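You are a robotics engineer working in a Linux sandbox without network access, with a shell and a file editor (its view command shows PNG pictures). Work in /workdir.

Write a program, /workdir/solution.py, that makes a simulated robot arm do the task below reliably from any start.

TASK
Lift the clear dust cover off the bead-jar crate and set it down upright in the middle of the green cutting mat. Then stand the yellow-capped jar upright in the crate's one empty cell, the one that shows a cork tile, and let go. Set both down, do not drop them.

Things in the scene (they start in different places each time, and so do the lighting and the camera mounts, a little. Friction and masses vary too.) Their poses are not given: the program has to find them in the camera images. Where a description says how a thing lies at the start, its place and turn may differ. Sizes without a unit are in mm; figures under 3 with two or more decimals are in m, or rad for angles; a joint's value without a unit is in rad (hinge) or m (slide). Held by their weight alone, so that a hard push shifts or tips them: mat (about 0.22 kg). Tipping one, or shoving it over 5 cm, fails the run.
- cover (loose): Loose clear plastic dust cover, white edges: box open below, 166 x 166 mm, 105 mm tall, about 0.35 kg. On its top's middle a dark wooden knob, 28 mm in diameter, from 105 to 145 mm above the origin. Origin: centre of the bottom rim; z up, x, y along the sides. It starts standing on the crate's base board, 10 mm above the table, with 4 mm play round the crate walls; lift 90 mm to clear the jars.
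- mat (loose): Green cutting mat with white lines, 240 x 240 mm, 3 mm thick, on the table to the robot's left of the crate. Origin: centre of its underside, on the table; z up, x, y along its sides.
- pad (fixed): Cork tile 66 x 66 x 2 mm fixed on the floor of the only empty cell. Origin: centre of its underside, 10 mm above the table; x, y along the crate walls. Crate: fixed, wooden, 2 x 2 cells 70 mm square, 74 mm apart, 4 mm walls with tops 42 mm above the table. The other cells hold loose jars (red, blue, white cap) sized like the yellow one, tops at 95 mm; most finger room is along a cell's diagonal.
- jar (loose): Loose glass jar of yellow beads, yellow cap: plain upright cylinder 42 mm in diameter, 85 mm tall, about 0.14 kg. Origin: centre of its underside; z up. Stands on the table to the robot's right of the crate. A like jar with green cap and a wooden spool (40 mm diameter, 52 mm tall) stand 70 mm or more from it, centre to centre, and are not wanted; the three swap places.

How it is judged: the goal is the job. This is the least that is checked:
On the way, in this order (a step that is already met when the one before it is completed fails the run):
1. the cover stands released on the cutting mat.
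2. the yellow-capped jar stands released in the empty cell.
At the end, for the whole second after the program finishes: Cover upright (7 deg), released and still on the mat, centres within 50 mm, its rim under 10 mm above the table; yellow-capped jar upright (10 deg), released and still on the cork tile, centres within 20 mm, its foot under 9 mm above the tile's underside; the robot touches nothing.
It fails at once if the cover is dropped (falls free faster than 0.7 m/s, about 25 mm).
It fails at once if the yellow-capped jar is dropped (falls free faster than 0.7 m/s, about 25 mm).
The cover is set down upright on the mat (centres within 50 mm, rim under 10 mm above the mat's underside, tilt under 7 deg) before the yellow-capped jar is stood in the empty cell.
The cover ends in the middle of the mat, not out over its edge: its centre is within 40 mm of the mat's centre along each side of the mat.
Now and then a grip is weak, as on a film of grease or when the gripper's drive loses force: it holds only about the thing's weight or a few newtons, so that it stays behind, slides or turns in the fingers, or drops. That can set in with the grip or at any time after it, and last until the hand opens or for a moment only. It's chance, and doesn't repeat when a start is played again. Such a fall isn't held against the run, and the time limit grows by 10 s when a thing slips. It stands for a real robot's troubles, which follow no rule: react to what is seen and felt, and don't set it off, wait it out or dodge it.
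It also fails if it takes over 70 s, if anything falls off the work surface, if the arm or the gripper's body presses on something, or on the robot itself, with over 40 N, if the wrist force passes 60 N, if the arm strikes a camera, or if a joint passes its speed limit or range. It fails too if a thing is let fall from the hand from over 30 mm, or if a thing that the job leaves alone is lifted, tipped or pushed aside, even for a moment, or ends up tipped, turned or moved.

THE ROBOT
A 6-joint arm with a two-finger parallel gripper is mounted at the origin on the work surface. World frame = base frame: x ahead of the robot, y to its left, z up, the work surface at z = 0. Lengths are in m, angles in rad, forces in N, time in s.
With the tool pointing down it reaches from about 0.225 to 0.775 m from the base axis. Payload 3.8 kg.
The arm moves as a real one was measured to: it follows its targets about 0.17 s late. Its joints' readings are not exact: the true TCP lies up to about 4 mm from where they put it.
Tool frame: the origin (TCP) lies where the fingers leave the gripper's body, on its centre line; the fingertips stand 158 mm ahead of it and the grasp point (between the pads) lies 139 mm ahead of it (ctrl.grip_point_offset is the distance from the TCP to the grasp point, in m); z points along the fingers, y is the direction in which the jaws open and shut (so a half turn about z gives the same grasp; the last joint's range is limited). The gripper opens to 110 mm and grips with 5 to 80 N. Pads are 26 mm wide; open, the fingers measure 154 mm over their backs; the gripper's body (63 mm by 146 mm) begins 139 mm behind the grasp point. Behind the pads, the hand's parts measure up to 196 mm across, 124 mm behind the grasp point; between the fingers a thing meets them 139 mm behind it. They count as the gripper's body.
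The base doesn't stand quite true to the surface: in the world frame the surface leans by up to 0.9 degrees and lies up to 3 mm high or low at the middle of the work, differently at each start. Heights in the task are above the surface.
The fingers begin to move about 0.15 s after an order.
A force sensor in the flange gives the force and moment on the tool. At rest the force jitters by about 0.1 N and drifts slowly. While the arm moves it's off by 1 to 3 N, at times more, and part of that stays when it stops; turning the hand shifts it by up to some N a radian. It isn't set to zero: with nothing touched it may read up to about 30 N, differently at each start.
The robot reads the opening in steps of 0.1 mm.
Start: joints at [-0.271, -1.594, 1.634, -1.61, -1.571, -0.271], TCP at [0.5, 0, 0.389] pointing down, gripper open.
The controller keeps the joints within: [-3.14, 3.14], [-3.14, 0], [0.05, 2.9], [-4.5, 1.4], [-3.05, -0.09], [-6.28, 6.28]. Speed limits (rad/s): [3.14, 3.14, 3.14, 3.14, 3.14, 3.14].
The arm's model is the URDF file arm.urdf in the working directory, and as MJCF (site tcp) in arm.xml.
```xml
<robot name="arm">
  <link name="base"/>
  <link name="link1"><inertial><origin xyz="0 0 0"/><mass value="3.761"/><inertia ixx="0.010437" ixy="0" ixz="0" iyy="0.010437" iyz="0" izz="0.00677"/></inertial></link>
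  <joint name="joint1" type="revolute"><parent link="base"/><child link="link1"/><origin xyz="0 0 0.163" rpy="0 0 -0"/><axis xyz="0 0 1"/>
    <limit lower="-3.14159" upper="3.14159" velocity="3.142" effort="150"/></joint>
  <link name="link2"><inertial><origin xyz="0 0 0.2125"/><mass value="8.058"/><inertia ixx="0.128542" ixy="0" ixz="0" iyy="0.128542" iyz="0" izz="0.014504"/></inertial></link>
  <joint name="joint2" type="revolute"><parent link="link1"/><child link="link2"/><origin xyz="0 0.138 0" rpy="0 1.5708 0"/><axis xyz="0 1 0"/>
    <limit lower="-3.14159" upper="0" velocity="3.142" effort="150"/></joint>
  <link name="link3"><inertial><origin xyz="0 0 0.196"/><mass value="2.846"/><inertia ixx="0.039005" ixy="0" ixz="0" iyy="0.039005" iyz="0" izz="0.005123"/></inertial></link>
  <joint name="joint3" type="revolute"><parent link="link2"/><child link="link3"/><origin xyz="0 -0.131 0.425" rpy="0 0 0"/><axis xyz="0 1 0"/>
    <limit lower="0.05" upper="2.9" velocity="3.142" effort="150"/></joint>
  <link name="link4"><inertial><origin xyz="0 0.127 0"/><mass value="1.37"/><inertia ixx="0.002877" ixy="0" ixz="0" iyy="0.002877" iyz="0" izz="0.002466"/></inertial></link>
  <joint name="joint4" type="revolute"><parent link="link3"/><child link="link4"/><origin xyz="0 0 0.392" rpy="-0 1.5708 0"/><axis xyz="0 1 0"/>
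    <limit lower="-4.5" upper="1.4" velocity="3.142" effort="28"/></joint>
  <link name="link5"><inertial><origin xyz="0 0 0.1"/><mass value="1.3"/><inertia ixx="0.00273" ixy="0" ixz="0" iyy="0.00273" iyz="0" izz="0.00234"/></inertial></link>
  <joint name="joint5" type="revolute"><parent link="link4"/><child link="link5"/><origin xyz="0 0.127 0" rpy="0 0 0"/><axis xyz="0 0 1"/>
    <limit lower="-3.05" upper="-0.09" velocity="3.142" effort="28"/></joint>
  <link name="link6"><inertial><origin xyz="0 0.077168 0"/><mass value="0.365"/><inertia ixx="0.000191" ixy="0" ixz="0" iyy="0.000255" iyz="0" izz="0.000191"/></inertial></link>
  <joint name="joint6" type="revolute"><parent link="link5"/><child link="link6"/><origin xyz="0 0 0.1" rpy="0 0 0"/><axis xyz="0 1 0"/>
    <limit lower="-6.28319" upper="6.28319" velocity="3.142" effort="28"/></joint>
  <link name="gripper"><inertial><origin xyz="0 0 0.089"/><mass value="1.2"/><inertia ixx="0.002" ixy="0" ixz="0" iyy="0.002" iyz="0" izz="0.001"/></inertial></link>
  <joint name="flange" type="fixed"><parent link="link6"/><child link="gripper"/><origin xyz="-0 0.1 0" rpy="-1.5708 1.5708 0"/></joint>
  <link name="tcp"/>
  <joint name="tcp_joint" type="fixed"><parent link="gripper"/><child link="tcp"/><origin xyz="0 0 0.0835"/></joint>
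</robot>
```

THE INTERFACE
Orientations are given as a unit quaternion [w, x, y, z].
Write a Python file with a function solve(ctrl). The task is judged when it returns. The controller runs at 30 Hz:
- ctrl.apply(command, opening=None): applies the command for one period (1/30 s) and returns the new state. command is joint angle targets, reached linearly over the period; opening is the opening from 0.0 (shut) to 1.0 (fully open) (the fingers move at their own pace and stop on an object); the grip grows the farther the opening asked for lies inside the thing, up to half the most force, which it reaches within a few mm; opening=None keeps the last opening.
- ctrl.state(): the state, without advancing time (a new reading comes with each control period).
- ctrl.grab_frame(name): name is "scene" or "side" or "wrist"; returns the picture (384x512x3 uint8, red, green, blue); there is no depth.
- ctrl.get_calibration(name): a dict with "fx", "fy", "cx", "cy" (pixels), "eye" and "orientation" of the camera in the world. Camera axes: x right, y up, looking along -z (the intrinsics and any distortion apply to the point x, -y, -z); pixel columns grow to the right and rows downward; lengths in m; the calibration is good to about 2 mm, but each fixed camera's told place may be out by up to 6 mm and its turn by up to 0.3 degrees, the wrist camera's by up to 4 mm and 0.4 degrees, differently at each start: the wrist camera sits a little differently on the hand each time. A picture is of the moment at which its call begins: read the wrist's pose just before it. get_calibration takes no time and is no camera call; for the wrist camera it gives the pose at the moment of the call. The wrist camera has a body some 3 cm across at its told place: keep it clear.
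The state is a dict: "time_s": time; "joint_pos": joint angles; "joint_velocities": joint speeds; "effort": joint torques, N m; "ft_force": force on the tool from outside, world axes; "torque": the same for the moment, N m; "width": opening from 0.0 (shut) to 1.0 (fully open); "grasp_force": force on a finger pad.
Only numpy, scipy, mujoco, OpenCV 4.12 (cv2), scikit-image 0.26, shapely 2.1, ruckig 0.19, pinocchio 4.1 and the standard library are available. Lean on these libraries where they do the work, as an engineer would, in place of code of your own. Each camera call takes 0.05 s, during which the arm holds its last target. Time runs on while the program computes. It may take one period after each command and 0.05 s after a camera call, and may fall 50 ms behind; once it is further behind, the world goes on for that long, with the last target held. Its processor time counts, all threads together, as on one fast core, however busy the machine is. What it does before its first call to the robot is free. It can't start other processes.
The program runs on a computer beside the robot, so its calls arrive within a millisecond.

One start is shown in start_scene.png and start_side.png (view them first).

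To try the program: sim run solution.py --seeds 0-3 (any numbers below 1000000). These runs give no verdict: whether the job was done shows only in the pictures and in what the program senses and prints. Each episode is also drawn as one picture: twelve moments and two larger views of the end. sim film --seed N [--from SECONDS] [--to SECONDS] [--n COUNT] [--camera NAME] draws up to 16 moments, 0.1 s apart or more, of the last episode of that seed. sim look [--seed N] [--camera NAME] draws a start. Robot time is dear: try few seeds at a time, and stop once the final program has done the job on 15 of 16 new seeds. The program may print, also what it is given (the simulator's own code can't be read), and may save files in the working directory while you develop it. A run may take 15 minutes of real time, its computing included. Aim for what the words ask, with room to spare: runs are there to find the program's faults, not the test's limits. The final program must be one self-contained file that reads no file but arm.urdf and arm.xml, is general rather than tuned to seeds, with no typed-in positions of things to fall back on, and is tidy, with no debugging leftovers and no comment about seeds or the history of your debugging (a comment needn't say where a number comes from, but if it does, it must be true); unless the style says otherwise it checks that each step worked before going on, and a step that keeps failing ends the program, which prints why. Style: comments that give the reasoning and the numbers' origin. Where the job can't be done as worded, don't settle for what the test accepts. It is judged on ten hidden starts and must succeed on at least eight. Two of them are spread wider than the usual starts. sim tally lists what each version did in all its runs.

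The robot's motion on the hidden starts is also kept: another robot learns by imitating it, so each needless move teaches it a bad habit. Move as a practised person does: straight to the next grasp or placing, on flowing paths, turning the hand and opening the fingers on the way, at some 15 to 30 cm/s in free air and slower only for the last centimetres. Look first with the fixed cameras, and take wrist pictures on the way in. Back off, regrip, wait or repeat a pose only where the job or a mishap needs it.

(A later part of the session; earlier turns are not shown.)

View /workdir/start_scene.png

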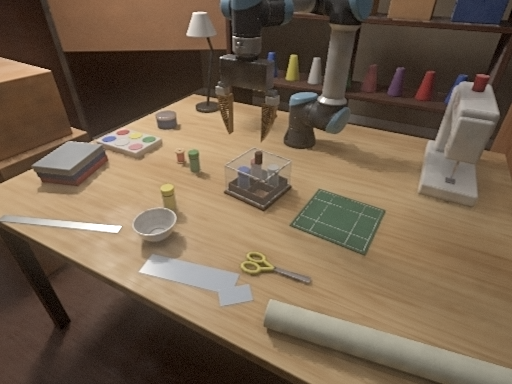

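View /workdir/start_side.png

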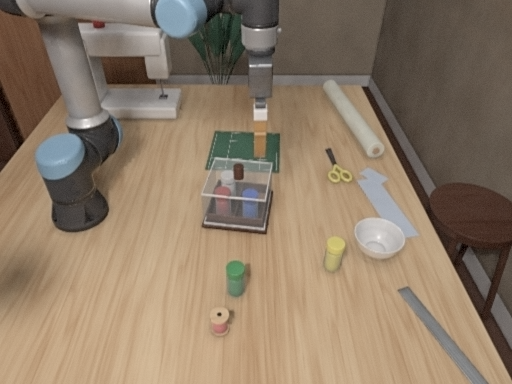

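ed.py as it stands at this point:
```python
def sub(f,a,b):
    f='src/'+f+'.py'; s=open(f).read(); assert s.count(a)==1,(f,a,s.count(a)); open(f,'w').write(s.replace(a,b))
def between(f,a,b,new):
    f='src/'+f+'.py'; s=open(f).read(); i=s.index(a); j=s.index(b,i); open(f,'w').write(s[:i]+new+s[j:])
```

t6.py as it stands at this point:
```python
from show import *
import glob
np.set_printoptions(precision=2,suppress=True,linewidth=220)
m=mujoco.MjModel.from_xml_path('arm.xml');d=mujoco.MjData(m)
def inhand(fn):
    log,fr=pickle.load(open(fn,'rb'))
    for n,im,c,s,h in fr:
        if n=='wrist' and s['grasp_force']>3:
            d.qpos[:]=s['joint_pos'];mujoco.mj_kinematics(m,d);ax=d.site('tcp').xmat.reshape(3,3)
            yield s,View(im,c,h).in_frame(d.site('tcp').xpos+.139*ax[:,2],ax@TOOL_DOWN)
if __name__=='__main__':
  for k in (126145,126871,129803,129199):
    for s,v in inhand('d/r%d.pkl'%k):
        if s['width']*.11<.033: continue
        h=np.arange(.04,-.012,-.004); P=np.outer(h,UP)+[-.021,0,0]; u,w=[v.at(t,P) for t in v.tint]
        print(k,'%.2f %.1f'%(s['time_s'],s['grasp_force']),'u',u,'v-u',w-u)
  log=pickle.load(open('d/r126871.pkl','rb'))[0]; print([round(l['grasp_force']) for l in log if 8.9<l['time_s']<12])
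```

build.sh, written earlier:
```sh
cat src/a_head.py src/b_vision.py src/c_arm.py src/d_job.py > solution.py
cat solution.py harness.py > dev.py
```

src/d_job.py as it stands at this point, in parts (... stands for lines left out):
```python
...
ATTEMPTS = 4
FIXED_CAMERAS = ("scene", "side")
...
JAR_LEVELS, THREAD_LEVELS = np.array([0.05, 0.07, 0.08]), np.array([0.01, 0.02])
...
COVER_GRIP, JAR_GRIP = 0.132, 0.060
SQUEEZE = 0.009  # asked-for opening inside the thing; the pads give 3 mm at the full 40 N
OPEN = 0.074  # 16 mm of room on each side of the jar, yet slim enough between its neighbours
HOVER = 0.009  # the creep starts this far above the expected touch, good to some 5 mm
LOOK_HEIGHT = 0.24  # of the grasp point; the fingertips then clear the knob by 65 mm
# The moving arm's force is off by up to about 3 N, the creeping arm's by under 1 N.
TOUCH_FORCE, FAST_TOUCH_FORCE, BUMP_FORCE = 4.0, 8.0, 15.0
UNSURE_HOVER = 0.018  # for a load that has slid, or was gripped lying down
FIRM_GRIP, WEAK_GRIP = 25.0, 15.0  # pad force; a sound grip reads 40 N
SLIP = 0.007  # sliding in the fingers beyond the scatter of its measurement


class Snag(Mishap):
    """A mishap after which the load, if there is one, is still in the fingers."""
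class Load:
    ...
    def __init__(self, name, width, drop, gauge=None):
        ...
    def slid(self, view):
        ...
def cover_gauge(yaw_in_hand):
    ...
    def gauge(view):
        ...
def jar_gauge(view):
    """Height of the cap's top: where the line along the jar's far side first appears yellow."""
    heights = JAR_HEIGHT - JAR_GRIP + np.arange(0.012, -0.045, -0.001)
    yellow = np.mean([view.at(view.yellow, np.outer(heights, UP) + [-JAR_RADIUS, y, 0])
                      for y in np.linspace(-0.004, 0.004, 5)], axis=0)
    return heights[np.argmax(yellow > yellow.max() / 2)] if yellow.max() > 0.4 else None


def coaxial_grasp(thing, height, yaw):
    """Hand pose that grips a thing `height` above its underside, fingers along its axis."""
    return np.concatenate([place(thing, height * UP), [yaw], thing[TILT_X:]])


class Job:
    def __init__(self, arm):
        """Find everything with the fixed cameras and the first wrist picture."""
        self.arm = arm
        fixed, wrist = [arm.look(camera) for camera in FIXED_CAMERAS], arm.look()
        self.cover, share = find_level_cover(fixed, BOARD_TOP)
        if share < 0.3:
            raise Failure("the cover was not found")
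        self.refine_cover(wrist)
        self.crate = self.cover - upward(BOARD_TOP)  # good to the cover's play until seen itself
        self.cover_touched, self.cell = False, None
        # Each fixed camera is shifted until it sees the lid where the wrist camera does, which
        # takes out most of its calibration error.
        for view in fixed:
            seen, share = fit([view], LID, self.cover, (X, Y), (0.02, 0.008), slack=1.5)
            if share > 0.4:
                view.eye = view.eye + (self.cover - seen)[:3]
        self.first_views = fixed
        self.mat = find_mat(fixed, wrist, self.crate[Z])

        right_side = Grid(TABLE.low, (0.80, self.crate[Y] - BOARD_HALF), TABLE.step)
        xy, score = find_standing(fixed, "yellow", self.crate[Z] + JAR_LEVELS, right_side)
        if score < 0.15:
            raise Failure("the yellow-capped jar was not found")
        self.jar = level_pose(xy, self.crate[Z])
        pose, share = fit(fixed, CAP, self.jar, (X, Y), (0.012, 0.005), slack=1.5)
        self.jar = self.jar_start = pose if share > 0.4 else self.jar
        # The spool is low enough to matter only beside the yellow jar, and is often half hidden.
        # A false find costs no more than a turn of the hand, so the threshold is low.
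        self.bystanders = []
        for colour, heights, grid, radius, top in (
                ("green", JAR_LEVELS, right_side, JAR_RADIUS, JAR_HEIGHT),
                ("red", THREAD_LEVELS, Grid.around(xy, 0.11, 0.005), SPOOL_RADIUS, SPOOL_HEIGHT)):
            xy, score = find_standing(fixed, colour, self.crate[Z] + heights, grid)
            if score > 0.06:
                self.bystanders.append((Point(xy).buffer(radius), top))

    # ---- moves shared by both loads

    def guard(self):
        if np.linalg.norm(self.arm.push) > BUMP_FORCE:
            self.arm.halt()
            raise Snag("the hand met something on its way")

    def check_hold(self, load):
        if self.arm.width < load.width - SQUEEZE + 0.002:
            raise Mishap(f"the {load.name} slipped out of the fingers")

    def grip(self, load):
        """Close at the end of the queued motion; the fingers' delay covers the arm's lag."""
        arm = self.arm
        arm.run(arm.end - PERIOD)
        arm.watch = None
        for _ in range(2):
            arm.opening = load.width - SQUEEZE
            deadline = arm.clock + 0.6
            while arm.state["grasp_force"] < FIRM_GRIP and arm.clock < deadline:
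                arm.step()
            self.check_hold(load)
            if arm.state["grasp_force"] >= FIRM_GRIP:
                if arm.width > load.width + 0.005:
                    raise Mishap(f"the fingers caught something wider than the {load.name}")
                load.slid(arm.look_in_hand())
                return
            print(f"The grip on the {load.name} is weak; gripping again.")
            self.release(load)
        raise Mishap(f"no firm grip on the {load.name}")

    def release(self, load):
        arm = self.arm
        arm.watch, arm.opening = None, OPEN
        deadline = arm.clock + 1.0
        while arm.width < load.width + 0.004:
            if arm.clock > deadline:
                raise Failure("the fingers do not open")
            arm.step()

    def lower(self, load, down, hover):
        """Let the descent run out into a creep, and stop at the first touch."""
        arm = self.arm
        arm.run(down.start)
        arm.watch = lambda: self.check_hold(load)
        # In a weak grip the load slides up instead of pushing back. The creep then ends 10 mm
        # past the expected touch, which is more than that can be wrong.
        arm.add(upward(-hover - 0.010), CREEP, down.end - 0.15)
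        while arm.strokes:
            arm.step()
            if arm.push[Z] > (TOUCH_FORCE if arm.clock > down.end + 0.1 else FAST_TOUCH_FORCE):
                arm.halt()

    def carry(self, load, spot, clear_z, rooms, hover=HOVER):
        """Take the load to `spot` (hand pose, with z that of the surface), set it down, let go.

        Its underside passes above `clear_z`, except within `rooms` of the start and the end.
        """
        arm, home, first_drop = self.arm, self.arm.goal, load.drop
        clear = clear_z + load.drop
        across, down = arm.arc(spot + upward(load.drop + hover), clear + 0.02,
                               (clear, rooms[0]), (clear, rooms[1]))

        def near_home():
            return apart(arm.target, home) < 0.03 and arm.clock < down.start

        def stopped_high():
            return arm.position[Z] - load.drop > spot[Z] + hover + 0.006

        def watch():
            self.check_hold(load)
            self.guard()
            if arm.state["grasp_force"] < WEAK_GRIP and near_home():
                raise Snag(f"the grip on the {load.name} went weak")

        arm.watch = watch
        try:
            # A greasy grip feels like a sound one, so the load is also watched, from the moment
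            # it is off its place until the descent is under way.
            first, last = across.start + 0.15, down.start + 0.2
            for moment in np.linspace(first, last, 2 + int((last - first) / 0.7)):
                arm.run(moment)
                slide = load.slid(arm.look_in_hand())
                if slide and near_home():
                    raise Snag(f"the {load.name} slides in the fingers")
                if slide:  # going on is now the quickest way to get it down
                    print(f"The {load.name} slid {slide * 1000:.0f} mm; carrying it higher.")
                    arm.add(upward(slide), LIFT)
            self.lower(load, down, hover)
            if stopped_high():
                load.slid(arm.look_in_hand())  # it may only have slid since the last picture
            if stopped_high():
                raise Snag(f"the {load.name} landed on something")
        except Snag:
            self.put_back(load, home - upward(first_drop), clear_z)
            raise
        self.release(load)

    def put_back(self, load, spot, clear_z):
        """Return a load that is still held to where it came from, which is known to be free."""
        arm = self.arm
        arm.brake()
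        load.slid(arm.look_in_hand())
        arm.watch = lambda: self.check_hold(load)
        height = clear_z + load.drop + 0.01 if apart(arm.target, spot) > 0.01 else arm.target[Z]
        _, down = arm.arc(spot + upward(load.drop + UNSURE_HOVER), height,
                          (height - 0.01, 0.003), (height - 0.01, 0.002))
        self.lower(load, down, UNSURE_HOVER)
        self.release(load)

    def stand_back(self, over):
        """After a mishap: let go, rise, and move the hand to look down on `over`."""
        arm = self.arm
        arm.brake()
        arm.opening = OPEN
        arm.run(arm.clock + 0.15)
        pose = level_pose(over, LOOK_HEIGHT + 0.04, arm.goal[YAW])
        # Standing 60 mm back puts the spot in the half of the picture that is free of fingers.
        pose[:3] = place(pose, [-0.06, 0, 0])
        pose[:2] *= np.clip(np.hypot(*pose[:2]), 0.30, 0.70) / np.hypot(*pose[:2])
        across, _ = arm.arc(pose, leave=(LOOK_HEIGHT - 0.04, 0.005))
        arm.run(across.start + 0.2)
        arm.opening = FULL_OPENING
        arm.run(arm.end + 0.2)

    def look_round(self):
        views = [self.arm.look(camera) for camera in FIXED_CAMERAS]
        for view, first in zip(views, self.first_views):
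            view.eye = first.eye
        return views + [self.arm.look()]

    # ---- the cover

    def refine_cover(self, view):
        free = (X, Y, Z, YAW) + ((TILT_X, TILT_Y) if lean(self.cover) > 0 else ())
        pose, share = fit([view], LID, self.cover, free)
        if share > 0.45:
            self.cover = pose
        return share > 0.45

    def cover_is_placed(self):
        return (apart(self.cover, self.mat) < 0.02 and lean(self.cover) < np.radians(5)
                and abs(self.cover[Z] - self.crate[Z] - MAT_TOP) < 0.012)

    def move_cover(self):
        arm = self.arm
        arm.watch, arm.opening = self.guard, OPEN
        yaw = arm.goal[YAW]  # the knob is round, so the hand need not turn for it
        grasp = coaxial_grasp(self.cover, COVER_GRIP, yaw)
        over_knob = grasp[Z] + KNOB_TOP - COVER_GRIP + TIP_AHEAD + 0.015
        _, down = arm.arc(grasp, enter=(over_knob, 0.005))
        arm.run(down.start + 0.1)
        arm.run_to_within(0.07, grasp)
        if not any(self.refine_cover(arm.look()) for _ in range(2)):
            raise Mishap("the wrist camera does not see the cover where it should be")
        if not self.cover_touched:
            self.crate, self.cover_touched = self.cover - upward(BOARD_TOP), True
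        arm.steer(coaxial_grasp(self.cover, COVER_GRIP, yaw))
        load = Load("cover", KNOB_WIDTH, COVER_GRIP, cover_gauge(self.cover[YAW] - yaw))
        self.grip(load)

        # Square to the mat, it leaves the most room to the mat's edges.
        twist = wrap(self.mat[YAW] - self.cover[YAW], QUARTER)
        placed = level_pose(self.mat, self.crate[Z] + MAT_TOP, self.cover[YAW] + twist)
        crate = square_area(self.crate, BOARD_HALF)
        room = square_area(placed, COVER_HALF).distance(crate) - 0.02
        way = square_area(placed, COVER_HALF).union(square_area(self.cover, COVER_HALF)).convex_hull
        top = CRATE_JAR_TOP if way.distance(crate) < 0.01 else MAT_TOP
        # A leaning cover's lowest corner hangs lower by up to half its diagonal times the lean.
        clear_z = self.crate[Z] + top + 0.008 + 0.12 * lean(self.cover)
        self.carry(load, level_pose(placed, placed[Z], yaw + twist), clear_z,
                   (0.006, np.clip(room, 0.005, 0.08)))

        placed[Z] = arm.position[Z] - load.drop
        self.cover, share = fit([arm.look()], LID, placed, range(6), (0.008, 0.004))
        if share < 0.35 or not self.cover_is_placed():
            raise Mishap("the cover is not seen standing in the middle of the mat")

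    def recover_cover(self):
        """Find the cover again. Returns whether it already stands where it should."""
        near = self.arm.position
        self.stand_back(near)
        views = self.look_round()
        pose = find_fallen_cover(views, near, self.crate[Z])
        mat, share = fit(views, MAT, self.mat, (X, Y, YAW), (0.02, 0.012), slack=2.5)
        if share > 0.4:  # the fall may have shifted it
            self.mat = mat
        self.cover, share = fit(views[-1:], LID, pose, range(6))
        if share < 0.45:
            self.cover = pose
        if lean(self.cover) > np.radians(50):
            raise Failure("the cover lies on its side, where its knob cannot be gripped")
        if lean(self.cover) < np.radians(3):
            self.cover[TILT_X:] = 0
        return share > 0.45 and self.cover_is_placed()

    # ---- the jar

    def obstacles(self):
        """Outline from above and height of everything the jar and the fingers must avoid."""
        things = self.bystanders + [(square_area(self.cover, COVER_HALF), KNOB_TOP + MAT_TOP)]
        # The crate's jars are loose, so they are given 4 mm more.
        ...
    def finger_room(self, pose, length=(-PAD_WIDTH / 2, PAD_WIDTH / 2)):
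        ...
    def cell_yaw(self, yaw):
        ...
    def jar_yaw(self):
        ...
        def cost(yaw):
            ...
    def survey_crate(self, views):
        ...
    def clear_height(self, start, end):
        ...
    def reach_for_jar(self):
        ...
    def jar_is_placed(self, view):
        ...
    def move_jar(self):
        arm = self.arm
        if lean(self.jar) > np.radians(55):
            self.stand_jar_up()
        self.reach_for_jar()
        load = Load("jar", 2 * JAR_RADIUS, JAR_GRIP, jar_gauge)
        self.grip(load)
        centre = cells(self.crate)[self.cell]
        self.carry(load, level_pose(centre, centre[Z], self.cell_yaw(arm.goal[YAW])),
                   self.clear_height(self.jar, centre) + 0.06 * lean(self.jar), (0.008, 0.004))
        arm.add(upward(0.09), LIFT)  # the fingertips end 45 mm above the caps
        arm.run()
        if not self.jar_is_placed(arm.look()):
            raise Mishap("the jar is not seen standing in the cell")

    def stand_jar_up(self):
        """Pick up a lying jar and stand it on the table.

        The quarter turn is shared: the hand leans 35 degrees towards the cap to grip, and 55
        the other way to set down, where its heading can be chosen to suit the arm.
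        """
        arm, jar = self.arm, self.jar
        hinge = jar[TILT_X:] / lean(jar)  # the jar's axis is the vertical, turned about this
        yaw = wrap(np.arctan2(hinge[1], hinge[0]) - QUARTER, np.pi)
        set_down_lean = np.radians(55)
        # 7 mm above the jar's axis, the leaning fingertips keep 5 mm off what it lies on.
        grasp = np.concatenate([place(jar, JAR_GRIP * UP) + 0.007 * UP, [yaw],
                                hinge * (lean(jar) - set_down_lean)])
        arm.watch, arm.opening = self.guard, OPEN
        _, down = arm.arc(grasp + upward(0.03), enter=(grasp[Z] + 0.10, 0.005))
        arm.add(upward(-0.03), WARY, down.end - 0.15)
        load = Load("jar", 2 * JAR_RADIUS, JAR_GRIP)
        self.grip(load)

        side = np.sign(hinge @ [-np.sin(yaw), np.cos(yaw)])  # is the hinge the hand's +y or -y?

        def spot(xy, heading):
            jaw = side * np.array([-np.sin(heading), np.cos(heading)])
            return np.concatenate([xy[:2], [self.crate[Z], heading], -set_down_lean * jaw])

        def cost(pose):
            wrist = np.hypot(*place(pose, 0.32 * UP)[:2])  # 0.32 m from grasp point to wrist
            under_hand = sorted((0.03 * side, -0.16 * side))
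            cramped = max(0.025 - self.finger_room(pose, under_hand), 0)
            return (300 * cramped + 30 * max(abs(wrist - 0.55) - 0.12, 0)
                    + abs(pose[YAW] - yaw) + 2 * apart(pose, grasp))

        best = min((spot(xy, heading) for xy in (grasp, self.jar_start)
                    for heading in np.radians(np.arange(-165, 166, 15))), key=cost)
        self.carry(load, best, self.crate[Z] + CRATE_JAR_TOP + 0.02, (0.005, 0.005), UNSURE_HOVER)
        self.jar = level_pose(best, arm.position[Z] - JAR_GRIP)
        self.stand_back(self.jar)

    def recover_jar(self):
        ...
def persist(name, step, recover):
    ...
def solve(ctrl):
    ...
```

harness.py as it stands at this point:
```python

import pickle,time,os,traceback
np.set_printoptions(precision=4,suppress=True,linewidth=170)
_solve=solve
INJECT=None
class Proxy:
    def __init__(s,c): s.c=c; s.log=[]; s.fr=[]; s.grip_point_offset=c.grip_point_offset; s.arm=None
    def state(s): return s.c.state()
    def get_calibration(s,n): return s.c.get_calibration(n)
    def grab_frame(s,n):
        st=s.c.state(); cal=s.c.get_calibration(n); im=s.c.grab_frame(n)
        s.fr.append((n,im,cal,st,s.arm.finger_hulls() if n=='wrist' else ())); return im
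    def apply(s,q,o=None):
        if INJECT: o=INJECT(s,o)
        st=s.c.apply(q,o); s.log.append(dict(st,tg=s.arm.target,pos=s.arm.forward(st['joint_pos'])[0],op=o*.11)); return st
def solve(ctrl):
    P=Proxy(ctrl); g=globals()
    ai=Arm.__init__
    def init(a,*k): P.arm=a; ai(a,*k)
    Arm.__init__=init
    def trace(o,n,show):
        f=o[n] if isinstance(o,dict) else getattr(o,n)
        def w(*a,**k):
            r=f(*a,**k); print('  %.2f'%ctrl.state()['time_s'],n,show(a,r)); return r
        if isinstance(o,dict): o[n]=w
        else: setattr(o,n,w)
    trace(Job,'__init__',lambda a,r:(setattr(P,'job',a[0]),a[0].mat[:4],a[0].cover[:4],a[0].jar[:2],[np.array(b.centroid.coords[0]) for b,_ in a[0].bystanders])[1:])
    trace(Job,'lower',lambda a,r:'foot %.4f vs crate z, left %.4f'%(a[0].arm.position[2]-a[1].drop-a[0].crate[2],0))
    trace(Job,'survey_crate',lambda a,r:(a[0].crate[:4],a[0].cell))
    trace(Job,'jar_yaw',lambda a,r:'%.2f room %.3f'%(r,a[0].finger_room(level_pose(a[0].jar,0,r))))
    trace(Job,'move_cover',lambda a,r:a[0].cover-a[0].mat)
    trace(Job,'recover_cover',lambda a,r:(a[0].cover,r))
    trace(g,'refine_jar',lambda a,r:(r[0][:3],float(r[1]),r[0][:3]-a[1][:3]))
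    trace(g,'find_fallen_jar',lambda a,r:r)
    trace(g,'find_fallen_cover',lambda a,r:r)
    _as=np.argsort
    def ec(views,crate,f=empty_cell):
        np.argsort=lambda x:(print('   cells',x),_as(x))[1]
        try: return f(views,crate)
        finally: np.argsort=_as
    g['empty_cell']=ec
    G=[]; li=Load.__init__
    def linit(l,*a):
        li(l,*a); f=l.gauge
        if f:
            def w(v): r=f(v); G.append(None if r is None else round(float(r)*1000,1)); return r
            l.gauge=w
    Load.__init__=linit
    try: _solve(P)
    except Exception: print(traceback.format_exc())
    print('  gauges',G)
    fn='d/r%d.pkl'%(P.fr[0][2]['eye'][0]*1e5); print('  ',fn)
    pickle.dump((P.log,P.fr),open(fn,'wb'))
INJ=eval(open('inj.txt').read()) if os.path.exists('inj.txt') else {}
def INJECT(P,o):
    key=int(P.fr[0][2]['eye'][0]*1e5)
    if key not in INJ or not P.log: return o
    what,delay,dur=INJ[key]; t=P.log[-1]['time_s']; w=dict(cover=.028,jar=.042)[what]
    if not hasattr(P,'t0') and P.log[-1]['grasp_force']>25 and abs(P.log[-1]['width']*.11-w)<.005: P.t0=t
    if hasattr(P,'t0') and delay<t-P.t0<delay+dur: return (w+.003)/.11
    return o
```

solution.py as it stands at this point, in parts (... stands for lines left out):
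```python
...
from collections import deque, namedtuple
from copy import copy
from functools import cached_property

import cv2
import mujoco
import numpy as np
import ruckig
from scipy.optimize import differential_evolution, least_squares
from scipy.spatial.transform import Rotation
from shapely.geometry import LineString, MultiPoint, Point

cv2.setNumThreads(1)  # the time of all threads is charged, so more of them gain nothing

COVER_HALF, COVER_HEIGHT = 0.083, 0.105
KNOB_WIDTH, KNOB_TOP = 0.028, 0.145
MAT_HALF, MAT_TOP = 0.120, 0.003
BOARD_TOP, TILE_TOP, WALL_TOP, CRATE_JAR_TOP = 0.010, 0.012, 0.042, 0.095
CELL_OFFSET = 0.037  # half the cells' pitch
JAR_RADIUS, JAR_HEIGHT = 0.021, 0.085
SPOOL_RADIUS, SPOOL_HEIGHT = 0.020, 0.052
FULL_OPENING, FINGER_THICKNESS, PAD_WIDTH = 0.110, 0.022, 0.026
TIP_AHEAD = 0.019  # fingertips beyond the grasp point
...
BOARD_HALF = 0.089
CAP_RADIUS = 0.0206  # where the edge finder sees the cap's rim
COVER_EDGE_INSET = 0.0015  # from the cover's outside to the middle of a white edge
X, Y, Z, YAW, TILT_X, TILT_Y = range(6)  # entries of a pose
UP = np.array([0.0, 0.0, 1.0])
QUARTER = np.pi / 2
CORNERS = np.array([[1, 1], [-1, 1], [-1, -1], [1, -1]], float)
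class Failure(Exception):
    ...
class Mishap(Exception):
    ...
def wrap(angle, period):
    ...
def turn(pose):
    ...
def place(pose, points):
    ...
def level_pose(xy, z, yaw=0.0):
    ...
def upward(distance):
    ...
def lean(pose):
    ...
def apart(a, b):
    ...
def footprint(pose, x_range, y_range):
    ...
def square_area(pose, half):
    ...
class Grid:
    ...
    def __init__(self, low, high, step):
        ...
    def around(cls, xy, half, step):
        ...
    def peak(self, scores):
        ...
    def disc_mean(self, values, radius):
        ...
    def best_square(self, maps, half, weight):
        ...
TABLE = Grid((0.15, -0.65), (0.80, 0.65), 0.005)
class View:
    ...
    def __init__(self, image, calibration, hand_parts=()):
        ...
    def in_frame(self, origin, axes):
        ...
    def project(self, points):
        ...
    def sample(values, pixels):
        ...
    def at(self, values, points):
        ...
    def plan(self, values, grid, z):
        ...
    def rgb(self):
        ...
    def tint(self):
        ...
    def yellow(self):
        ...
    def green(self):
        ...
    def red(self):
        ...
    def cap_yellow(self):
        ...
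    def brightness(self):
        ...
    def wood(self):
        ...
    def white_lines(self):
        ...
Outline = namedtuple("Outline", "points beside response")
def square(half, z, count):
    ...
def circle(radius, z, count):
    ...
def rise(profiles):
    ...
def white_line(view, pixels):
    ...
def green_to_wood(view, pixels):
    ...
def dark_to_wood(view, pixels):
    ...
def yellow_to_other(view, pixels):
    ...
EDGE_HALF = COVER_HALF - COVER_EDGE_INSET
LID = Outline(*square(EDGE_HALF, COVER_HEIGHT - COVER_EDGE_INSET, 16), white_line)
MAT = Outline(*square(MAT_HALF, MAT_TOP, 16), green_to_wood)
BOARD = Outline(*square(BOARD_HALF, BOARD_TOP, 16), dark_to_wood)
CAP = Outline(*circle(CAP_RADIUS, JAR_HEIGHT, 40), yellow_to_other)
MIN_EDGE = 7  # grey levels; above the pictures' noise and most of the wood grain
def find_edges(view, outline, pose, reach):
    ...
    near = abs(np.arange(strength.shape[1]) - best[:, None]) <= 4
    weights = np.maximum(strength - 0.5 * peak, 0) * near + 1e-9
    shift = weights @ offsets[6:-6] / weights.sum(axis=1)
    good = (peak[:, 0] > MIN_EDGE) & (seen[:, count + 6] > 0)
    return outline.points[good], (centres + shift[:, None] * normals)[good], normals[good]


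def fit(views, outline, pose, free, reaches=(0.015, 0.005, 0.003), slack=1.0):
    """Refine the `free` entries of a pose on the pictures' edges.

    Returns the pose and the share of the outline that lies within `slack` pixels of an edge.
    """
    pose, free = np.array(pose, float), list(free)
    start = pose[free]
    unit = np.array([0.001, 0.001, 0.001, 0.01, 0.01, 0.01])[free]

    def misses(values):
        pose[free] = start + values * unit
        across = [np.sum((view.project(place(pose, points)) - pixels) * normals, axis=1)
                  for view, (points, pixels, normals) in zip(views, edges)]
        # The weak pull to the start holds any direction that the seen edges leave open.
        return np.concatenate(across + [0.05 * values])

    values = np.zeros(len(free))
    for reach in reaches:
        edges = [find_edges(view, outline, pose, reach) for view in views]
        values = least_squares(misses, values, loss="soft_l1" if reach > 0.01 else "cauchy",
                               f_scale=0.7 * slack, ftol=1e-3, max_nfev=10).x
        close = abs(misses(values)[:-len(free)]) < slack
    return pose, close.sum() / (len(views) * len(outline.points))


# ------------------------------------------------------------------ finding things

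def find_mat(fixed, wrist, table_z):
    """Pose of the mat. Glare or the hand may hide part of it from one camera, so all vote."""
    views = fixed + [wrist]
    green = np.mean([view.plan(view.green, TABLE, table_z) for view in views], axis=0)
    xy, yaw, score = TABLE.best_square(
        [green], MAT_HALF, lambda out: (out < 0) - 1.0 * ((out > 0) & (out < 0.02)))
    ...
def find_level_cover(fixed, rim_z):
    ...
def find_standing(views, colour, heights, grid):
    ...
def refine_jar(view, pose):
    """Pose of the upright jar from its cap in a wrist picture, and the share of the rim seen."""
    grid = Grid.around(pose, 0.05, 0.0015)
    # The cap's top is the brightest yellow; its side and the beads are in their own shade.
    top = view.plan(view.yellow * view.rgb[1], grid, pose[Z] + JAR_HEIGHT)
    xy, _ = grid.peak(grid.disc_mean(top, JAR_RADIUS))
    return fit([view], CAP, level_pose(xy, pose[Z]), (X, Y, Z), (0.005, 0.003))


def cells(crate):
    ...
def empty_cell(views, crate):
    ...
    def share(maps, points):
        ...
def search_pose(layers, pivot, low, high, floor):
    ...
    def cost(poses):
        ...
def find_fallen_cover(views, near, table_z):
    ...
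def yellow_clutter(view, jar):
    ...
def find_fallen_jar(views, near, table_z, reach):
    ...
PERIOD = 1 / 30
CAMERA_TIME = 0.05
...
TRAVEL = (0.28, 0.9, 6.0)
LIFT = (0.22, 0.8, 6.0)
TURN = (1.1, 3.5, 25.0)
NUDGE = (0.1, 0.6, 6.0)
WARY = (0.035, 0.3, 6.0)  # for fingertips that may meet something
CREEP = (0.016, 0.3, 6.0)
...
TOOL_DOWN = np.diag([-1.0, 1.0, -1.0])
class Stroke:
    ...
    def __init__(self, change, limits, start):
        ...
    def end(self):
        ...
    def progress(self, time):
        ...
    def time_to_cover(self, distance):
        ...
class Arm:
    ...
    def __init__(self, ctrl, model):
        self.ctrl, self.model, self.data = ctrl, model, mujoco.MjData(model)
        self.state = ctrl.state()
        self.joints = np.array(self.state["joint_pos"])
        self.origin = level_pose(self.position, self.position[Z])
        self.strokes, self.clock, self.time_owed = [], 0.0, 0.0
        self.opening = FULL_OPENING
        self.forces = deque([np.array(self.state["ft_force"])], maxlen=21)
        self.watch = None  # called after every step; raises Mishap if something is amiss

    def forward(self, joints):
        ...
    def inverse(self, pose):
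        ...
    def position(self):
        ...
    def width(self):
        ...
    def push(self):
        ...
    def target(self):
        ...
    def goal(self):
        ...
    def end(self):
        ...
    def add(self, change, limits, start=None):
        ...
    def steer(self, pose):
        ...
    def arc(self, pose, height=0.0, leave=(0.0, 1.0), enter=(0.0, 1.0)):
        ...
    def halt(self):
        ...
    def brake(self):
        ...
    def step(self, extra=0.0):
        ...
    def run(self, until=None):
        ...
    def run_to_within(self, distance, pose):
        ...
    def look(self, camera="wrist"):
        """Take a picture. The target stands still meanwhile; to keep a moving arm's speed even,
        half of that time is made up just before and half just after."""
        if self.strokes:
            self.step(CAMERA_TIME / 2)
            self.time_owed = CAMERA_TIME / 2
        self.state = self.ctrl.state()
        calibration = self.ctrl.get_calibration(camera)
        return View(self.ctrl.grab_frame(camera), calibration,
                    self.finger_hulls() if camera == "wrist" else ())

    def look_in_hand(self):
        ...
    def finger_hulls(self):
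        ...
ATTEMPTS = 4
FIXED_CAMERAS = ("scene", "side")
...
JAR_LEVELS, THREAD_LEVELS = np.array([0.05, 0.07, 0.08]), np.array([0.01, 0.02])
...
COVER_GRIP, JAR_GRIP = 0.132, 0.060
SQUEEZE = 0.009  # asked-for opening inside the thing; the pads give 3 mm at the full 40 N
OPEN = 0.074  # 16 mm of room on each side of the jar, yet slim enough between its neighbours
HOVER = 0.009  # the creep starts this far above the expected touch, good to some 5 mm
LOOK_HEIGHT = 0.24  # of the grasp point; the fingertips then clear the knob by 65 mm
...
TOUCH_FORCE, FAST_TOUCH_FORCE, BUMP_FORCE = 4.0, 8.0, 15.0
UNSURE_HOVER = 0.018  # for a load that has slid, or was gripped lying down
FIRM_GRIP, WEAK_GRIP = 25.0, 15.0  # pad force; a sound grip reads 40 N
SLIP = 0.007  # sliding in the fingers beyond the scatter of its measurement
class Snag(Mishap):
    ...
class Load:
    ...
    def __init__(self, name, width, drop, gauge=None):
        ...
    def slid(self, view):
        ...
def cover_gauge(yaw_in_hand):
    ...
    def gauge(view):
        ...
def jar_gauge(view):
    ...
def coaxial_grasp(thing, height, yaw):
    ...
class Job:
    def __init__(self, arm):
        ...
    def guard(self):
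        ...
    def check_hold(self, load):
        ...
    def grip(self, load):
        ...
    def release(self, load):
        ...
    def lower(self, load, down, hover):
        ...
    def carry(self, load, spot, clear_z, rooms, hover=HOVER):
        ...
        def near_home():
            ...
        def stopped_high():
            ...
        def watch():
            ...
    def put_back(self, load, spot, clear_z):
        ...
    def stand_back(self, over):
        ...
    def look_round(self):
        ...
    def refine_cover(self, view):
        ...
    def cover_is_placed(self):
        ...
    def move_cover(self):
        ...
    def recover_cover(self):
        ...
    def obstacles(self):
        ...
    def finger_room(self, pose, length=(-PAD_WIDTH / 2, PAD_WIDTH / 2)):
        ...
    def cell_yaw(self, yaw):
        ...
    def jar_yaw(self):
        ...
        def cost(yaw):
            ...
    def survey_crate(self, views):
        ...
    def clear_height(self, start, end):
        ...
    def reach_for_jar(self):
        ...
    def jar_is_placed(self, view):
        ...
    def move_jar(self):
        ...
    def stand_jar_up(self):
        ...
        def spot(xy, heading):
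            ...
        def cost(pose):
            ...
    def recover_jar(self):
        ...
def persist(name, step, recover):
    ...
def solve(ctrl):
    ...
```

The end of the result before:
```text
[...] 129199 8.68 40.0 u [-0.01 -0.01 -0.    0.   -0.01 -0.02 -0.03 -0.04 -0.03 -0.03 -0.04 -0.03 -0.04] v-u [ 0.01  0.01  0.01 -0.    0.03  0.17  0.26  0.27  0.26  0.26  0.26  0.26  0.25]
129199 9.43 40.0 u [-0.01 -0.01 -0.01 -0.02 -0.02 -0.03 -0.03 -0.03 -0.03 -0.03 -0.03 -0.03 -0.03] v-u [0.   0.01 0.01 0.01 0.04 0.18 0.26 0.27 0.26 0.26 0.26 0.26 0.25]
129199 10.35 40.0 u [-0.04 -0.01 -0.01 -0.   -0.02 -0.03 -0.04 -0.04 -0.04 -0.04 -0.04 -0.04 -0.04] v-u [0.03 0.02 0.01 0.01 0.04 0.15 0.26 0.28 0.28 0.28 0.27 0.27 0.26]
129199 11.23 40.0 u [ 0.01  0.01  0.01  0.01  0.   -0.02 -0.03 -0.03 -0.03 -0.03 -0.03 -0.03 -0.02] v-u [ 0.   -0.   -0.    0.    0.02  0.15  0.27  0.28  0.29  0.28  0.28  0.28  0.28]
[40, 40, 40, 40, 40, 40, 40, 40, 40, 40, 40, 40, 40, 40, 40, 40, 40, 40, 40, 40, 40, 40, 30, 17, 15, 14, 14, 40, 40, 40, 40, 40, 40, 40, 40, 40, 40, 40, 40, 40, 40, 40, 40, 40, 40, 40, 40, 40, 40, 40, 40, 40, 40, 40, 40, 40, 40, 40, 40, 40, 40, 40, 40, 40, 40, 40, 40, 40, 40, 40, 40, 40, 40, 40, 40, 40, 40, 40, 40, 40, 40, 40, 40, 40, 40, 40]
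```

```bash
cd /workdir; python - <<'E'
from ed import *
j='d_job'; v='b_vision'; a='c_arm'
sub(v,'''# ------------------------------------------------------------------ finding things
''','''def track_lid(view, pose, free, max_rise):
    """Fit the lid from a pose that is probably close, but may be a centimetre out.

    A wide search can settle on the cover's bottom rim or on the mat's lines, so it only counts
    if it clearly beats the narrow one and changes the height by less than `max_rise`.
    """
    narrow = fit([view], LID, pose, free, (0.004, 0.003))
    wide = fit([view], LID, pose, free, (0.013, 0.005, 0.003))
    return wide if wide[1] > narrow[1] + 0.1 and abs(wide[0][Z] - pose[Z]) < max_rise else narrow


# ------------------------------------------------------------------ finding things
''')
sub(v,'reaches=(0.015, 0.005, 0.003)','reaches')
sub(v,'''    xy, _ = grid.peak(grid.disc_mean(top, JAR_RADIUS))
    return fit([view], CAP, level_pose(xy, pose[Z]), (X, Y, Z), (0.005, 0.003))''','''    xy, _ = grid.peak(grid.disc_mean(top, JAR_RADIUS))
    # Glare can bleach the cap, so the expected place is tried as well.
    return max((fit([view], CAP, level_pose(start, pose[Z]), (X, Y, Z), (0.006, 0.003))
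                for start in (xy, pose)), key=lambda found: found[1])''')
sub('a_head','from scipy.opt','from scipy.ndimage import median_filter\nfrom scipy.opt')
sub(a,'''        self.watch = None  # called''','''        self.camera_error = 0.0  # of the wrist camera's told place, along the jaws
        self.watch = None  # called''')
sub(a,'''        calibration = self.ctrl.get_calibration(camera)
        return View(self.ctrl.grab_frame(camera), calibration,
                    self.finger_hulls() if camera == "wrist" else ())
''','''        calibration = dict(self.ctrl.get_calibration(camera))
        if camera != "wrist":
            return View(self.ctrl.grab_frame(camera), calibration)
        calibration["eye"] = calibration["eye"] - self.camera_error * self.jaw_axis
        return View(self.ctrl.grab_frame(camera), calibration, self.finger_hulls())
''')
sub(a,'''    @property
    def width''','''    @property
    def jaw_axis(self):
        return self.forward(self.state["joint_pos"])[1][:, Y]

    @property
    def width''')
between(j,'UNSURE_HOVER = 0.018','def coaxial_grasp','''UNSURE_HOVER = 0.018  # for a load that is slipping, or was gripped lying down
FIRM_GRIP = 30.0  # pad force; a sound grip reads 40 N, a sliding or failing one under 20 N
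SLIP = 0.007  # sliding in the fingers beyond the scatter of its measurement
SIDE_STIFFNESS = 6000.0  # N/m; the arm was seen to give about 3 mm to 19 N along the jaws


class Snag(Mishap):
    """A mishap after which the load, if there is one, is still in the fingers."""


class Load:
    """A thing in the fingers, and how far it has slid out of them since it was gripped."""

    name, width, grip_height = None, None, None

    def __init__(self):
        self.slide, self.reference = 0.0, None

    @property
    def drop(self):
        """From the grasp point down to its underside."""
        return self.grip_height + self.slide

    def height_in(self, view):
        """Its height in an in-hand picture, from any fixed zero; None if that cannot be told."""
        return None

    def gripped(self, view):
        self.slide = 0.0
        self.reference = self.height_in(view)

    def slid(self, view):
        """Take note of any new sliding that an in-hand picture shows, and return it."""
        height = None if self.reference is None else self.height_in(view)
        if height is None or self.reference - height < self.slide + SLIP:
            return 0.0
        more = self.reference - height - self.slide
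        self.slide += more
        return more


class HeldCover(Load):
    name, width, grip_height = "cover", KNOB_WIDTH, COVER_GRIP

    def __init__(self, yaw_in_hand):
        super().__init__()
        self.pose = level_pose((0, 0), 0, yaw_in_hand)

    def height_in(self, view):
        self.pose[Z] = -self.drop
        pose, share = track_lid(view, self.pose, (X, Y, Z, YAW), max_rise=0.04)
        if share < 0.4:
            return None
        self.pose = pose
        return pose[Z]


class LyingJar(Load):
    name, width, grip_height = "jar", 2 * JAR_RADIUS, JAR_GRIP


class HeldJar(LyingJar):
    def height_in(self, view):
        """The cap's top is where a line down the jar's far side first looks yellow."""
        heights = JAR_HEIGHT - JAR_GRIP + np.arange(0.014, -0.045, -0.001)
        line = np.outer(heights, UP) - [JAR_RADIUS, 0, 0]
        u, v = (view.at(tint, line) for tint in view.tint)
        # This measure is under 0.07 on the table and over 0.14 on the cap, even in glare.
        # The median removes the thin fringe round anything green behind it.
        yellow = (v - u + 0.5 * np.clip(-u, 0, 0.15) > 0.11) & (u > -0.25)
        yellow = median_filter(yellow, 7)
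        return heights[yellow.argmax()] if yellow.any() else None


''')
between(j,'    def grip(self','    def release','''    def grip(self, load):
        """Close at the end of the queued motion; the fingers' delay covers the arm's lag."""
        arm = self.arm
        arm.run(arm.end - PERIOD)
        arm.watch, arm.opening = None, load.width - SQUEEZE
        deadline = arm.clock + 0.6
        while arm.state["grasp_force"] < FIRM_GRIP and arm.clock < deadline:
            arm.step()
        self.check_hold(load)
        if arm.width > load.width + 0.005:
            raise Mishap(f"the fingers caught something wider than the {load.name}")
        load.gripped(arm.look_in_hand())
        arm.step()
        # Closing off centre can press the cover against the crate's wall: give way to that.
        side_force = arm.push @ arm.jaw_axis
        if abs(side_force) > 5:
            arm.run(arm.add(np.append(side_force / SIDE_STIFFNESS * arm.jaw_axis, [0, 0, 0]),
                            NUDGE).end)

''')
between(j,'    def lower(self','    def stand_back','''    def lower(self, load, down, hover):
        """Let the descent run out into a creep, and stop at the first touch."""
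        arm = self.arm
        arm.watch = lambda: self.check_hold(load)
        arm.run(down.start)
        # In a weak grip the load slides up instead of pushing back. The creep then ends 10 mm
        # past the touch expected without any slide, which is more than that can be wrong.
        arm.add(upward(-hover - load.slide - 0.010), CREEP, down.end - 0.15)
        while arm.strokes:
            arm.step()
            if arm.push[Z] > (TOUCH_FORCE if arm.clock > down.end + 0.1 else FAST_TOUCH_FORCE):
                arm.halt()

    def carry(self, load, spot, clear_z, rooms, hover):
        """Take the load to `spot` (hand pose, with z that of the surface) and set it down.

        Its underside passes above `clear_z`, except within `rooms` of the start and the end.
        If it slips near the start, this raises Snag; later, going on gets it down sooner.
        """
        arm, home = self.arm, self.arm.goal
        clear = clear_z + load.drop
        across, down = arm.arc(spot + upward(load.drop + hover), clear + 0.02,
                               (clear, rooms[0]), (clear, rooms[1]))

        def slipping(extra_height):
            if apart(arm.target, home) < 0.03 and arm.clock < down.start:
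                raise Snag(f"the {load.name} is slipping")
            print(f"The {load.name} slipped in the fingers; carrying it higher.")
            arm.add(upward(extra_height), LIFT)

        def watch():
            nonlocal hover
            self.check_hold(load)
            self.guard()
            if arm.state["grasp_force"] < FIRM_GRIP and not felt_weak:
                felt_weak.append(True)
                slipping(SLIP)  # as much as the pictures can miss
                hover += SLIP

        def stopped_high():
            return arm.position[Z] - load.drop > spot[Z] + hover + 0.006

        felt_weak = []
        arm.watch = watch
        watch()
        # Pictures tell how far it has slid, from when it is off its place until it descends.
        first, last = across.start + 0.15, down.start + 0.2
        for moment in np.linspace(first, last, 2 + max(int((last - first) / 0.7), 0)):
            arm.run(moment)
            if slide := load.slid(arm.look_in_hand()):
                slipping(slide)
        self.lower(load, down, hover)
        if stopped_high():
            load.slid(arm.look_in_hand())  # it may only have slid since the last picture
        if stopped_high():
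            raise Snag(f"the {load.name} landed on something")

    def put_back(self, load, home, clear_z):
        """Return a load that is still held to where it was gripped, which is known to be free."""
        arm = self.arm
        arm.brake()
        load.slid(arm.look_in_hand())
        arm.watch = lambda: self.check_hold(load)
        height = clear_z + load.drop + 0.01 if apart(arm.target, home) > 0.01 else arm.target[Z]
        hover = min(UNSURE_HOVER, height - home[Z] - load.slide)
        _, down = arm.arc(home + upward(load.slide + hover), height,
                          (height - 0.01, 0.003), (height - 0.01, 0.002))
        self.lower(load, down, hover)

    def transfer(self, load, spot, clear_z, rooms, hover=HOVER):
        """Grip, carry and let go. After a snag, put the load back and grip it afresh, once."""
        arm = self.arm
        for last_try in (False, True):
            self.grip(load)
            home = arm.goal
            try:
                self.carry(load, spot, clear_z, rooms, hover)
                return self.release(load)
            except Snag as snag:
                print(f"Putting the {load.name} back: {snag}.")
            self.put_back(load, home, clear_z)
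            self.release(load)
            if last_try or arm.position[Z] > home[Z] + load.slide + SLIP:
                raise Mishap("it had to be put down")
            arm.steer(home)

''')
# a plain flag is enough
s=open('src/d_job.py').read()
s=s.replace("nonlocal hover","nonlocal hover, felt_weak").replace("felt_weak.append(True)","felt_weak = True").replace("felt_weak = []","felt_weak = False").replace("        self.carry(load, level","        self.transfer(load, level").replace("self.carry(load, best","self.transfer(load, best")
open('src/d_job.py','w').write(s)
sub(j,'''        load = Load("cover", KNOB_WIDTH, COVER_GRIP, cover_gauge(self.cover[YAW] - yaw))
        self.grip(load)
''','''        load = HeldCover(self.cover[YAW] - yaw)
''')
sub(j,'''                   (0.006, np.clip(room, 0.005, 0.08)))
''','''                      (0.006, np.clip(room, 0.005, 0.08)))
''')
sub(j,'''        self.cover, share = fit([arm.look()], LID, placed, range(6), (0.008, 0.004))
''','''        self.cover, share = track_lid(arm.look(), placed, (X, Y, Z, YAW), max_rise=0.04)
''')
sub(j,'''            raise Mishap("the cover is not seen standing in the middle of the mat")
''','''            raise Mishap("the cover is not seen standing in the middle of the mat")
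        # The held knob was midway between the jaws, so any offset seen there is the camera's.
        arm.camera_error = np.clip(load.pose[Y], -0.005, 0.005)
''')
sub(j,'''        load = Load("jar", 2 * JAR_RADIUS, JAR_GRIP, jar_gauge)
        self.grip(load)
''','')
sub(j,'''self.transfer(load, level_pose(centre, centre[Z], self.cell_yaw(arm.goal[YAW])),
                   self''','''self.transfer(HeldJar(), level_pose(centre, centre[Z], self.cell_yaw(arm.goal[YAW])),
                      self''')
sub(j,'''        load = Load("jar", 2 * JAR_RADIUS, JAR_GRIP)
        self.grip(load)
''','')
sub(j,'self.transfer(load, best, self.crate[Z] + CRATE_JAR_TOP + 0.02, (0.005, 0.005), UNSURE_HOVER)','self.transfer(LyingJar(), best, self.crate[Z] + CRATE_JAR_TOP + 0.02, (0.005, 0.005),\n                      UNSURE_HOVER)')
sub(j,'pose, share = fit([view], LID, self.cover, free)','pose, share = track_lid(view, self.cover, free, max_rise=0.012)')
between(j,'        pose = find_fallen_cover','    # ---- the jar','''        mat, share = fit(views, MAT, self.mat, (X, Y, YAW), (0.02, 0.012), slack=2.5)
        if share > 0.4:  # the fall may have shifted it
            self.mat = mat
        self.cover = find_fallen_cover(views, near, self.crate[Z])
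        if lean(self.cover) > np.radians(50):
            raise Failure("the cover lies on its side, where its knob cannot be gripped")
        if lean(self.cover) < np.radians(3):  # within the search's scatter of level
            self.cover[TILT_X:] = 0
        return self.refine_cover(views[-1]) and self.cover_is_placed()

''')
s=open('harness.py').read()
i=s.index("    G=[];"); k=s.index("    try: _solve")
s=s[:i]+'''    G=[]
    def wrapg(C):
        f=C.height_in
        def w(l,v): r=f(l,v); G.append(None if r is None else round(float(r)*1000,1)); return r
        C.height_in=w
    wrapg(HeldCover); wrapg(HeldJar)
'''+s[k:]
s=s.replace("a[0].cover-a[0].mat)","(a[0].cover-a[0].mat,'camerr %.4f'%a[0].arm.camera_error))").replace("print('  gauges',G)","print('  gauges',G,'Fy at grip',[round(float(np.linalg.norm((b['ft_force']-P.log[i-4]['ft_force'])[:2])),1) for i,(a,b) in enumerate(zip(P.log,P.log[1:])) if a['grasp_force']<30<=b['grasp_force']])")
open('harness.py','w').write(s)
E
sh build.sh; cat > t7.py <<'E'
from t6 import *
for fn in sorted(glob.glob('d/r*.pkl')):
    c=HeldCover(0); out=[]; first=True
    for s,v in inhand(fn):
        if s['width']*.11<.033:
            if first: c=max((HeldCover(y) for y in np.arange(-.24,.25,.04)),key=lambda c:fit([v],LID,c.pose-upward(.132),(0,1,2,3),(.004,.003))[1]); first=False
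            h=c.height_in(v); out.append(None if h is None else '%.0f/%.1f'%(h*1e3,c.pose[1]*1e3))
        else: h=HeldJar().height_in(v); out.append(None if h is None else round(h*1e3))
    print(fn,*out)
E
python t7.py;  echo "{128241:('cover',0.1,.9),130390:('jar',0.12,.12),129614:('jar',1.25,.25)}" > inj.txt; sim run dev.py --seeds 105,102,101,106
```

```text
d/r126145.pkl -132/-0.1 -132/-0.3 -132/-0.4 -132/-0.2 22 22 23 23 21
d/r126407.pkl -131/0.7 -131/0.7 -132/0.6 -132/0.7 21 21 21
d/r126871.pkl -132/-2.8 -132/-3.0 -132/-2.9 -132/-2.8 21 22 17 16 16
d/r127469.pkl -133/-0.9 -133/-1.1 -133/-1.1 24 23 23 27 26 26
d/r128102.pkl -133/-1.0 -133/-1.4 -133/-1.4 -133/-1.2 20 20 20 20
d/r128241.pkl -132/-4.1 -132/-4.1 -132/-4.1 -132/-4.1 -132/-4.1
d/r128275.pkl -132/-0.3 -132/-0.5 -132/-0.4 22 22 21
d/r128353.pkl -133/-1.6 -133/-1.8 -131/-2.8 -131/-2.8 -131/-2.6 24 24 24 24
d/r128542.pkl -132/2.4 -133/2.4 -133/2.4 -131/3.5 -131/3.1 -131/3.2 25 24 24
d/r129199.pkl -132/-1.2 -132/-1.5 -132/-1.4 21 22 21 21
d/r129614.pkl -132/-1.4 -132/-1.3 -132/-1.3 -132/-1.3 25 25 25 39
d/r129663.pkl -132/-1.0 -132/-1.0 -132/-0.9 24 23 24 37 36 36 -7 20 26 26 26 26
d/r129803.pkl -131/-1.7 -132/-1.7 -132/-1.6 -132/-1.5 29 28 28 27 28
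d/r130390.pkl -131/-0.1 -131/-0.3 -131/-0.2 -131/-0.2 24 24 24 23
d/r130650.pkl -133/0.3 -133/0.1 -133/0.2 -133/0.3 22 22 21 22
d/r131091.pkl -133/-0.8 -133/-0.6 -133/-0.7 -133/-0.5 31 29 29 29 29
seed 105: ran (20.04 s, 0.33 s of it while the program computed)
  peaks (forces smoothed over 0.04 s; joint_speed as a share of its limit): {'wrist_N': 21.98, 'joint_speed': 0.18}
  printed:
      0.24 __init__ (array([ 0.5902,  0.3011,  0.0039, -0.0022]), array([ 0.5825, -0.0864,  0.0139,  0.0333]), array([ 0.5092, -0.401 ]), [array([ 0.395, -0.405]), array([ 0.415, -0.29 ])])
    Putting the cover back: the cover is slipping.
      2.89 lower foot 0.0205 vs crate z, left 0.0000
    While moving the cover: it had to be put down.
      5.11 find_fallen_cover [ 0.5798 -0.0918  0.0124  0.0323 -0.0195  0.0135]
      5.11 recover_cover (array([ 0.5813, -0.0908,  0.0137,  0.0328,  0.    ,  0.    ]), False)
      10.06 lower foot 0.0030 vs crate z, left 0.0000
      10.31 move_cover (array([-0.0005, -0.0044,  0.0016, -0.0036,  0.    ,  0.    ]), 'camerr -0.0045')
      10.31 jar_yaw -0.75 room 0.050
       cells [ 0.8811 -1.     -1.     -0.9777]
      12.38 survey_crate (array([ 0.5815, -0.083 ,  0.0033,  0.0347]), np.int64(0))
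      13.46 refine_jar (array([ 0.5126, -0.399 ,  0.0068]), 0.9, array([0.0034, 0.002 , 0.0029]))
      17.66 lower foot 0.0131 vs crate z, left 0.0000
      18.74 refine_jar (array([ 0.6179, -0.0452,  0.0211]), 0.825, array([ 0.0007, -0.0004,  0.0058]))
    Done: the cover is on the mat and the jar stands in the cell.
      gauges [-132.0, -138.3, -132.0, -132.4, -132.8, -132.6, 27.0, 25.0, 24.0, 25.0] Fy at grip [8.1, 7.3, 28.3, 1.1]
       d/r128241.pkl
seed 102: ran (17.74 s, 0.12 s of it while the program computed)
  peaks (forces smoothed over 0.04 s; joint_speed as a share of its limit): {'wrist_N': 19.16, 'joint_speed': 0.32}
  printed:
      0.28 __init__ (array([ 0.4679,  0.4109, -0.0052, -0.0508]), array([0.5115, 0.0748, 0.0048, 0.0367]), array([ 0.518 , -0.3231]), [array([ 0.44, -0.33]), array([ 0.575, -0.27 ])])
      4.49 lower foot 0.0060 vs crate z, left 0.0000
      4.74 move_cover (array([ 0.0015, -0.0001,  0.0068,  0.0006,  0.    ,  0.    ]), 'camerr -0.0002')
      4.74 jar_yaw 0.82 room 0.024
       cells [-0.9533 -0.944  -0.9624  0.969 ]
      6.64 survey_crate (array([ 0.5138,  0.0769, -0.0055,  0.0415]), np.int64(3))
      7.99 refine_jar (array([ 0.5222, -0.3181, -0.0062]), 1.0, array([ 0.0041,  0.0051, -0.001 ]))
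    Putting the jar back: the jar is slipping.
      11.62 lower foot -0.0167 vs crate z, left 0.0000
      15.36 lower foot 0.0145 vs crate z, left 0.0000
      16.44 refine_jar (array([0.5537, 0.0423, 0.0139]), 0.925, array([0.0014, 0.0008, 0.0074]))
    Done: the cover is on the mat and the jar stands in the cell.
      gauges [-130.8, -131.0, -131.1, -131.2, 24.0, 16.0, 24.0, 24.0, 25.0, 24.0] Fy at grip [1.2, 2.0, 0.6, 0.4]
       d/r130390.pkl
seed 101: ran (15.37 s, 0.12 s of it while the program computed)
  peaks (forces smoothed over 0.04 s; joint_speed as a share of its limit): {'wrist_N': 16.99, 'joint_speed': 0.3}
  printed:
      0.27 __init__ (array([0.5939, 0.2093, 0.0016, 0.0361]), array([ 0.5558, -0.06  ,  0.0116, -0.0391]), array([ 0.6016, -0.2511]), [array([ 0.43, -0.22])])
      4.45 lower foot 0.0021 vs crate z, left 0.0000
      4.70 move_cover (array([-0.0001, -0.0015,  0.0018, -0.001 ,  0.    ,  0.    ]), 'camerr -0.0014')
      4.70 jar_yaw 0.75 room 0.049
       cells [-0.9984 -0.9958  0.7912 -0.5645]
      6.23 survey_crate (array([ 0.5573, -0.0595,  0.0014, -0.0419]), np.int64(2))
      6.95 refine_jar (array([ 0.603 , -0.2517,  0.0052]), 0.975, array([ 0.0014, -0.0006,  0.0036]))
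    Putting the jar back: the jar is slipping.
      9.35 lower foot -0.0063 vs crate z, left 0.0000
      12.98 lower foot 0.0115 vs crate z, left 0.0000
      14.07 refine_jar (array([ 0.5179, -0.0946,  0.015 ]), 1.0, array([-0.0008,  0.0003,  0.0016]))
    Done: the cover is on the mat and the jar stands in the cell.
      gauges [-132.0, -132.0, -132.0, -132.1, 25.0, 24.0, 25.0, 26.0, 25.0, 39.0] Fy at grip [0.4, 1.7, 0.4]
       d/r129614.pkl
seed 106: ran (14.92 s, 0.08 s of it while the program computed)
  peaks (forces smoothed over 0.04 s; joint_speed as a share of its limit): {'wrist_N': 19.2, 'joint_speed': 0.26}
  printed:
      0.23 __init__ (array([ 0.5273,  0.3227,  0.002 , -0.0035]), array([ 0.5453, -0.0165,  0.012 , -0.1141]), array([ 0.4978, -0.4434]), [array([ 0.62 , -0.225])])
      4.42 lower foot 0.0060 vs crate z, left 0.0000
      4.67 move_cover (array([ 0.0003, -0.0002,  0.0061,  0.0014,  0.    ,  0.    ]), 'camerr -0.0002')
      4.67 jar_yaw 0.67 room 0.201
       cells [-0.976   1.     -0.9267 -0.9882]
      6.60 survey_crate (array([ 0.5474, -0.0142,  0.002 , -0.1139]), np.int64(1))
      8.02 refine_jar (array([ 0.4987, -0.4438, -0.0025]), 1.0, array([ 0.0009, -0.0003, -0.0046]))
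      12.53 lower foot 0.0142 vs crate z, left 0.0000
      13.62 refine_jar (array([0.5154, 0.0269, 0.016 ]), 1.0, array([0.0005, 0.0002, 0.0021]))
    Done: the cover is on the mat and the jar stands in the cell.
      gauges [-131.6, -131.6, -131.7, -132.1, 22.0, 22.0, 23.0, 23.0, 21.0] Fy at grip [0.6, 0.4]
       d/r126145.pkl
seed 101 drawn, picture: /workdir/pics/film_34_101.png
seed 102 drawn, picture: /workdir/pics/film_34_102.png
seed 105 drawn, picture: /workdir/pics/film_34_105.png
seed 106 drawn, picture: /workdir/pics/film_34_106.png
4 run
```

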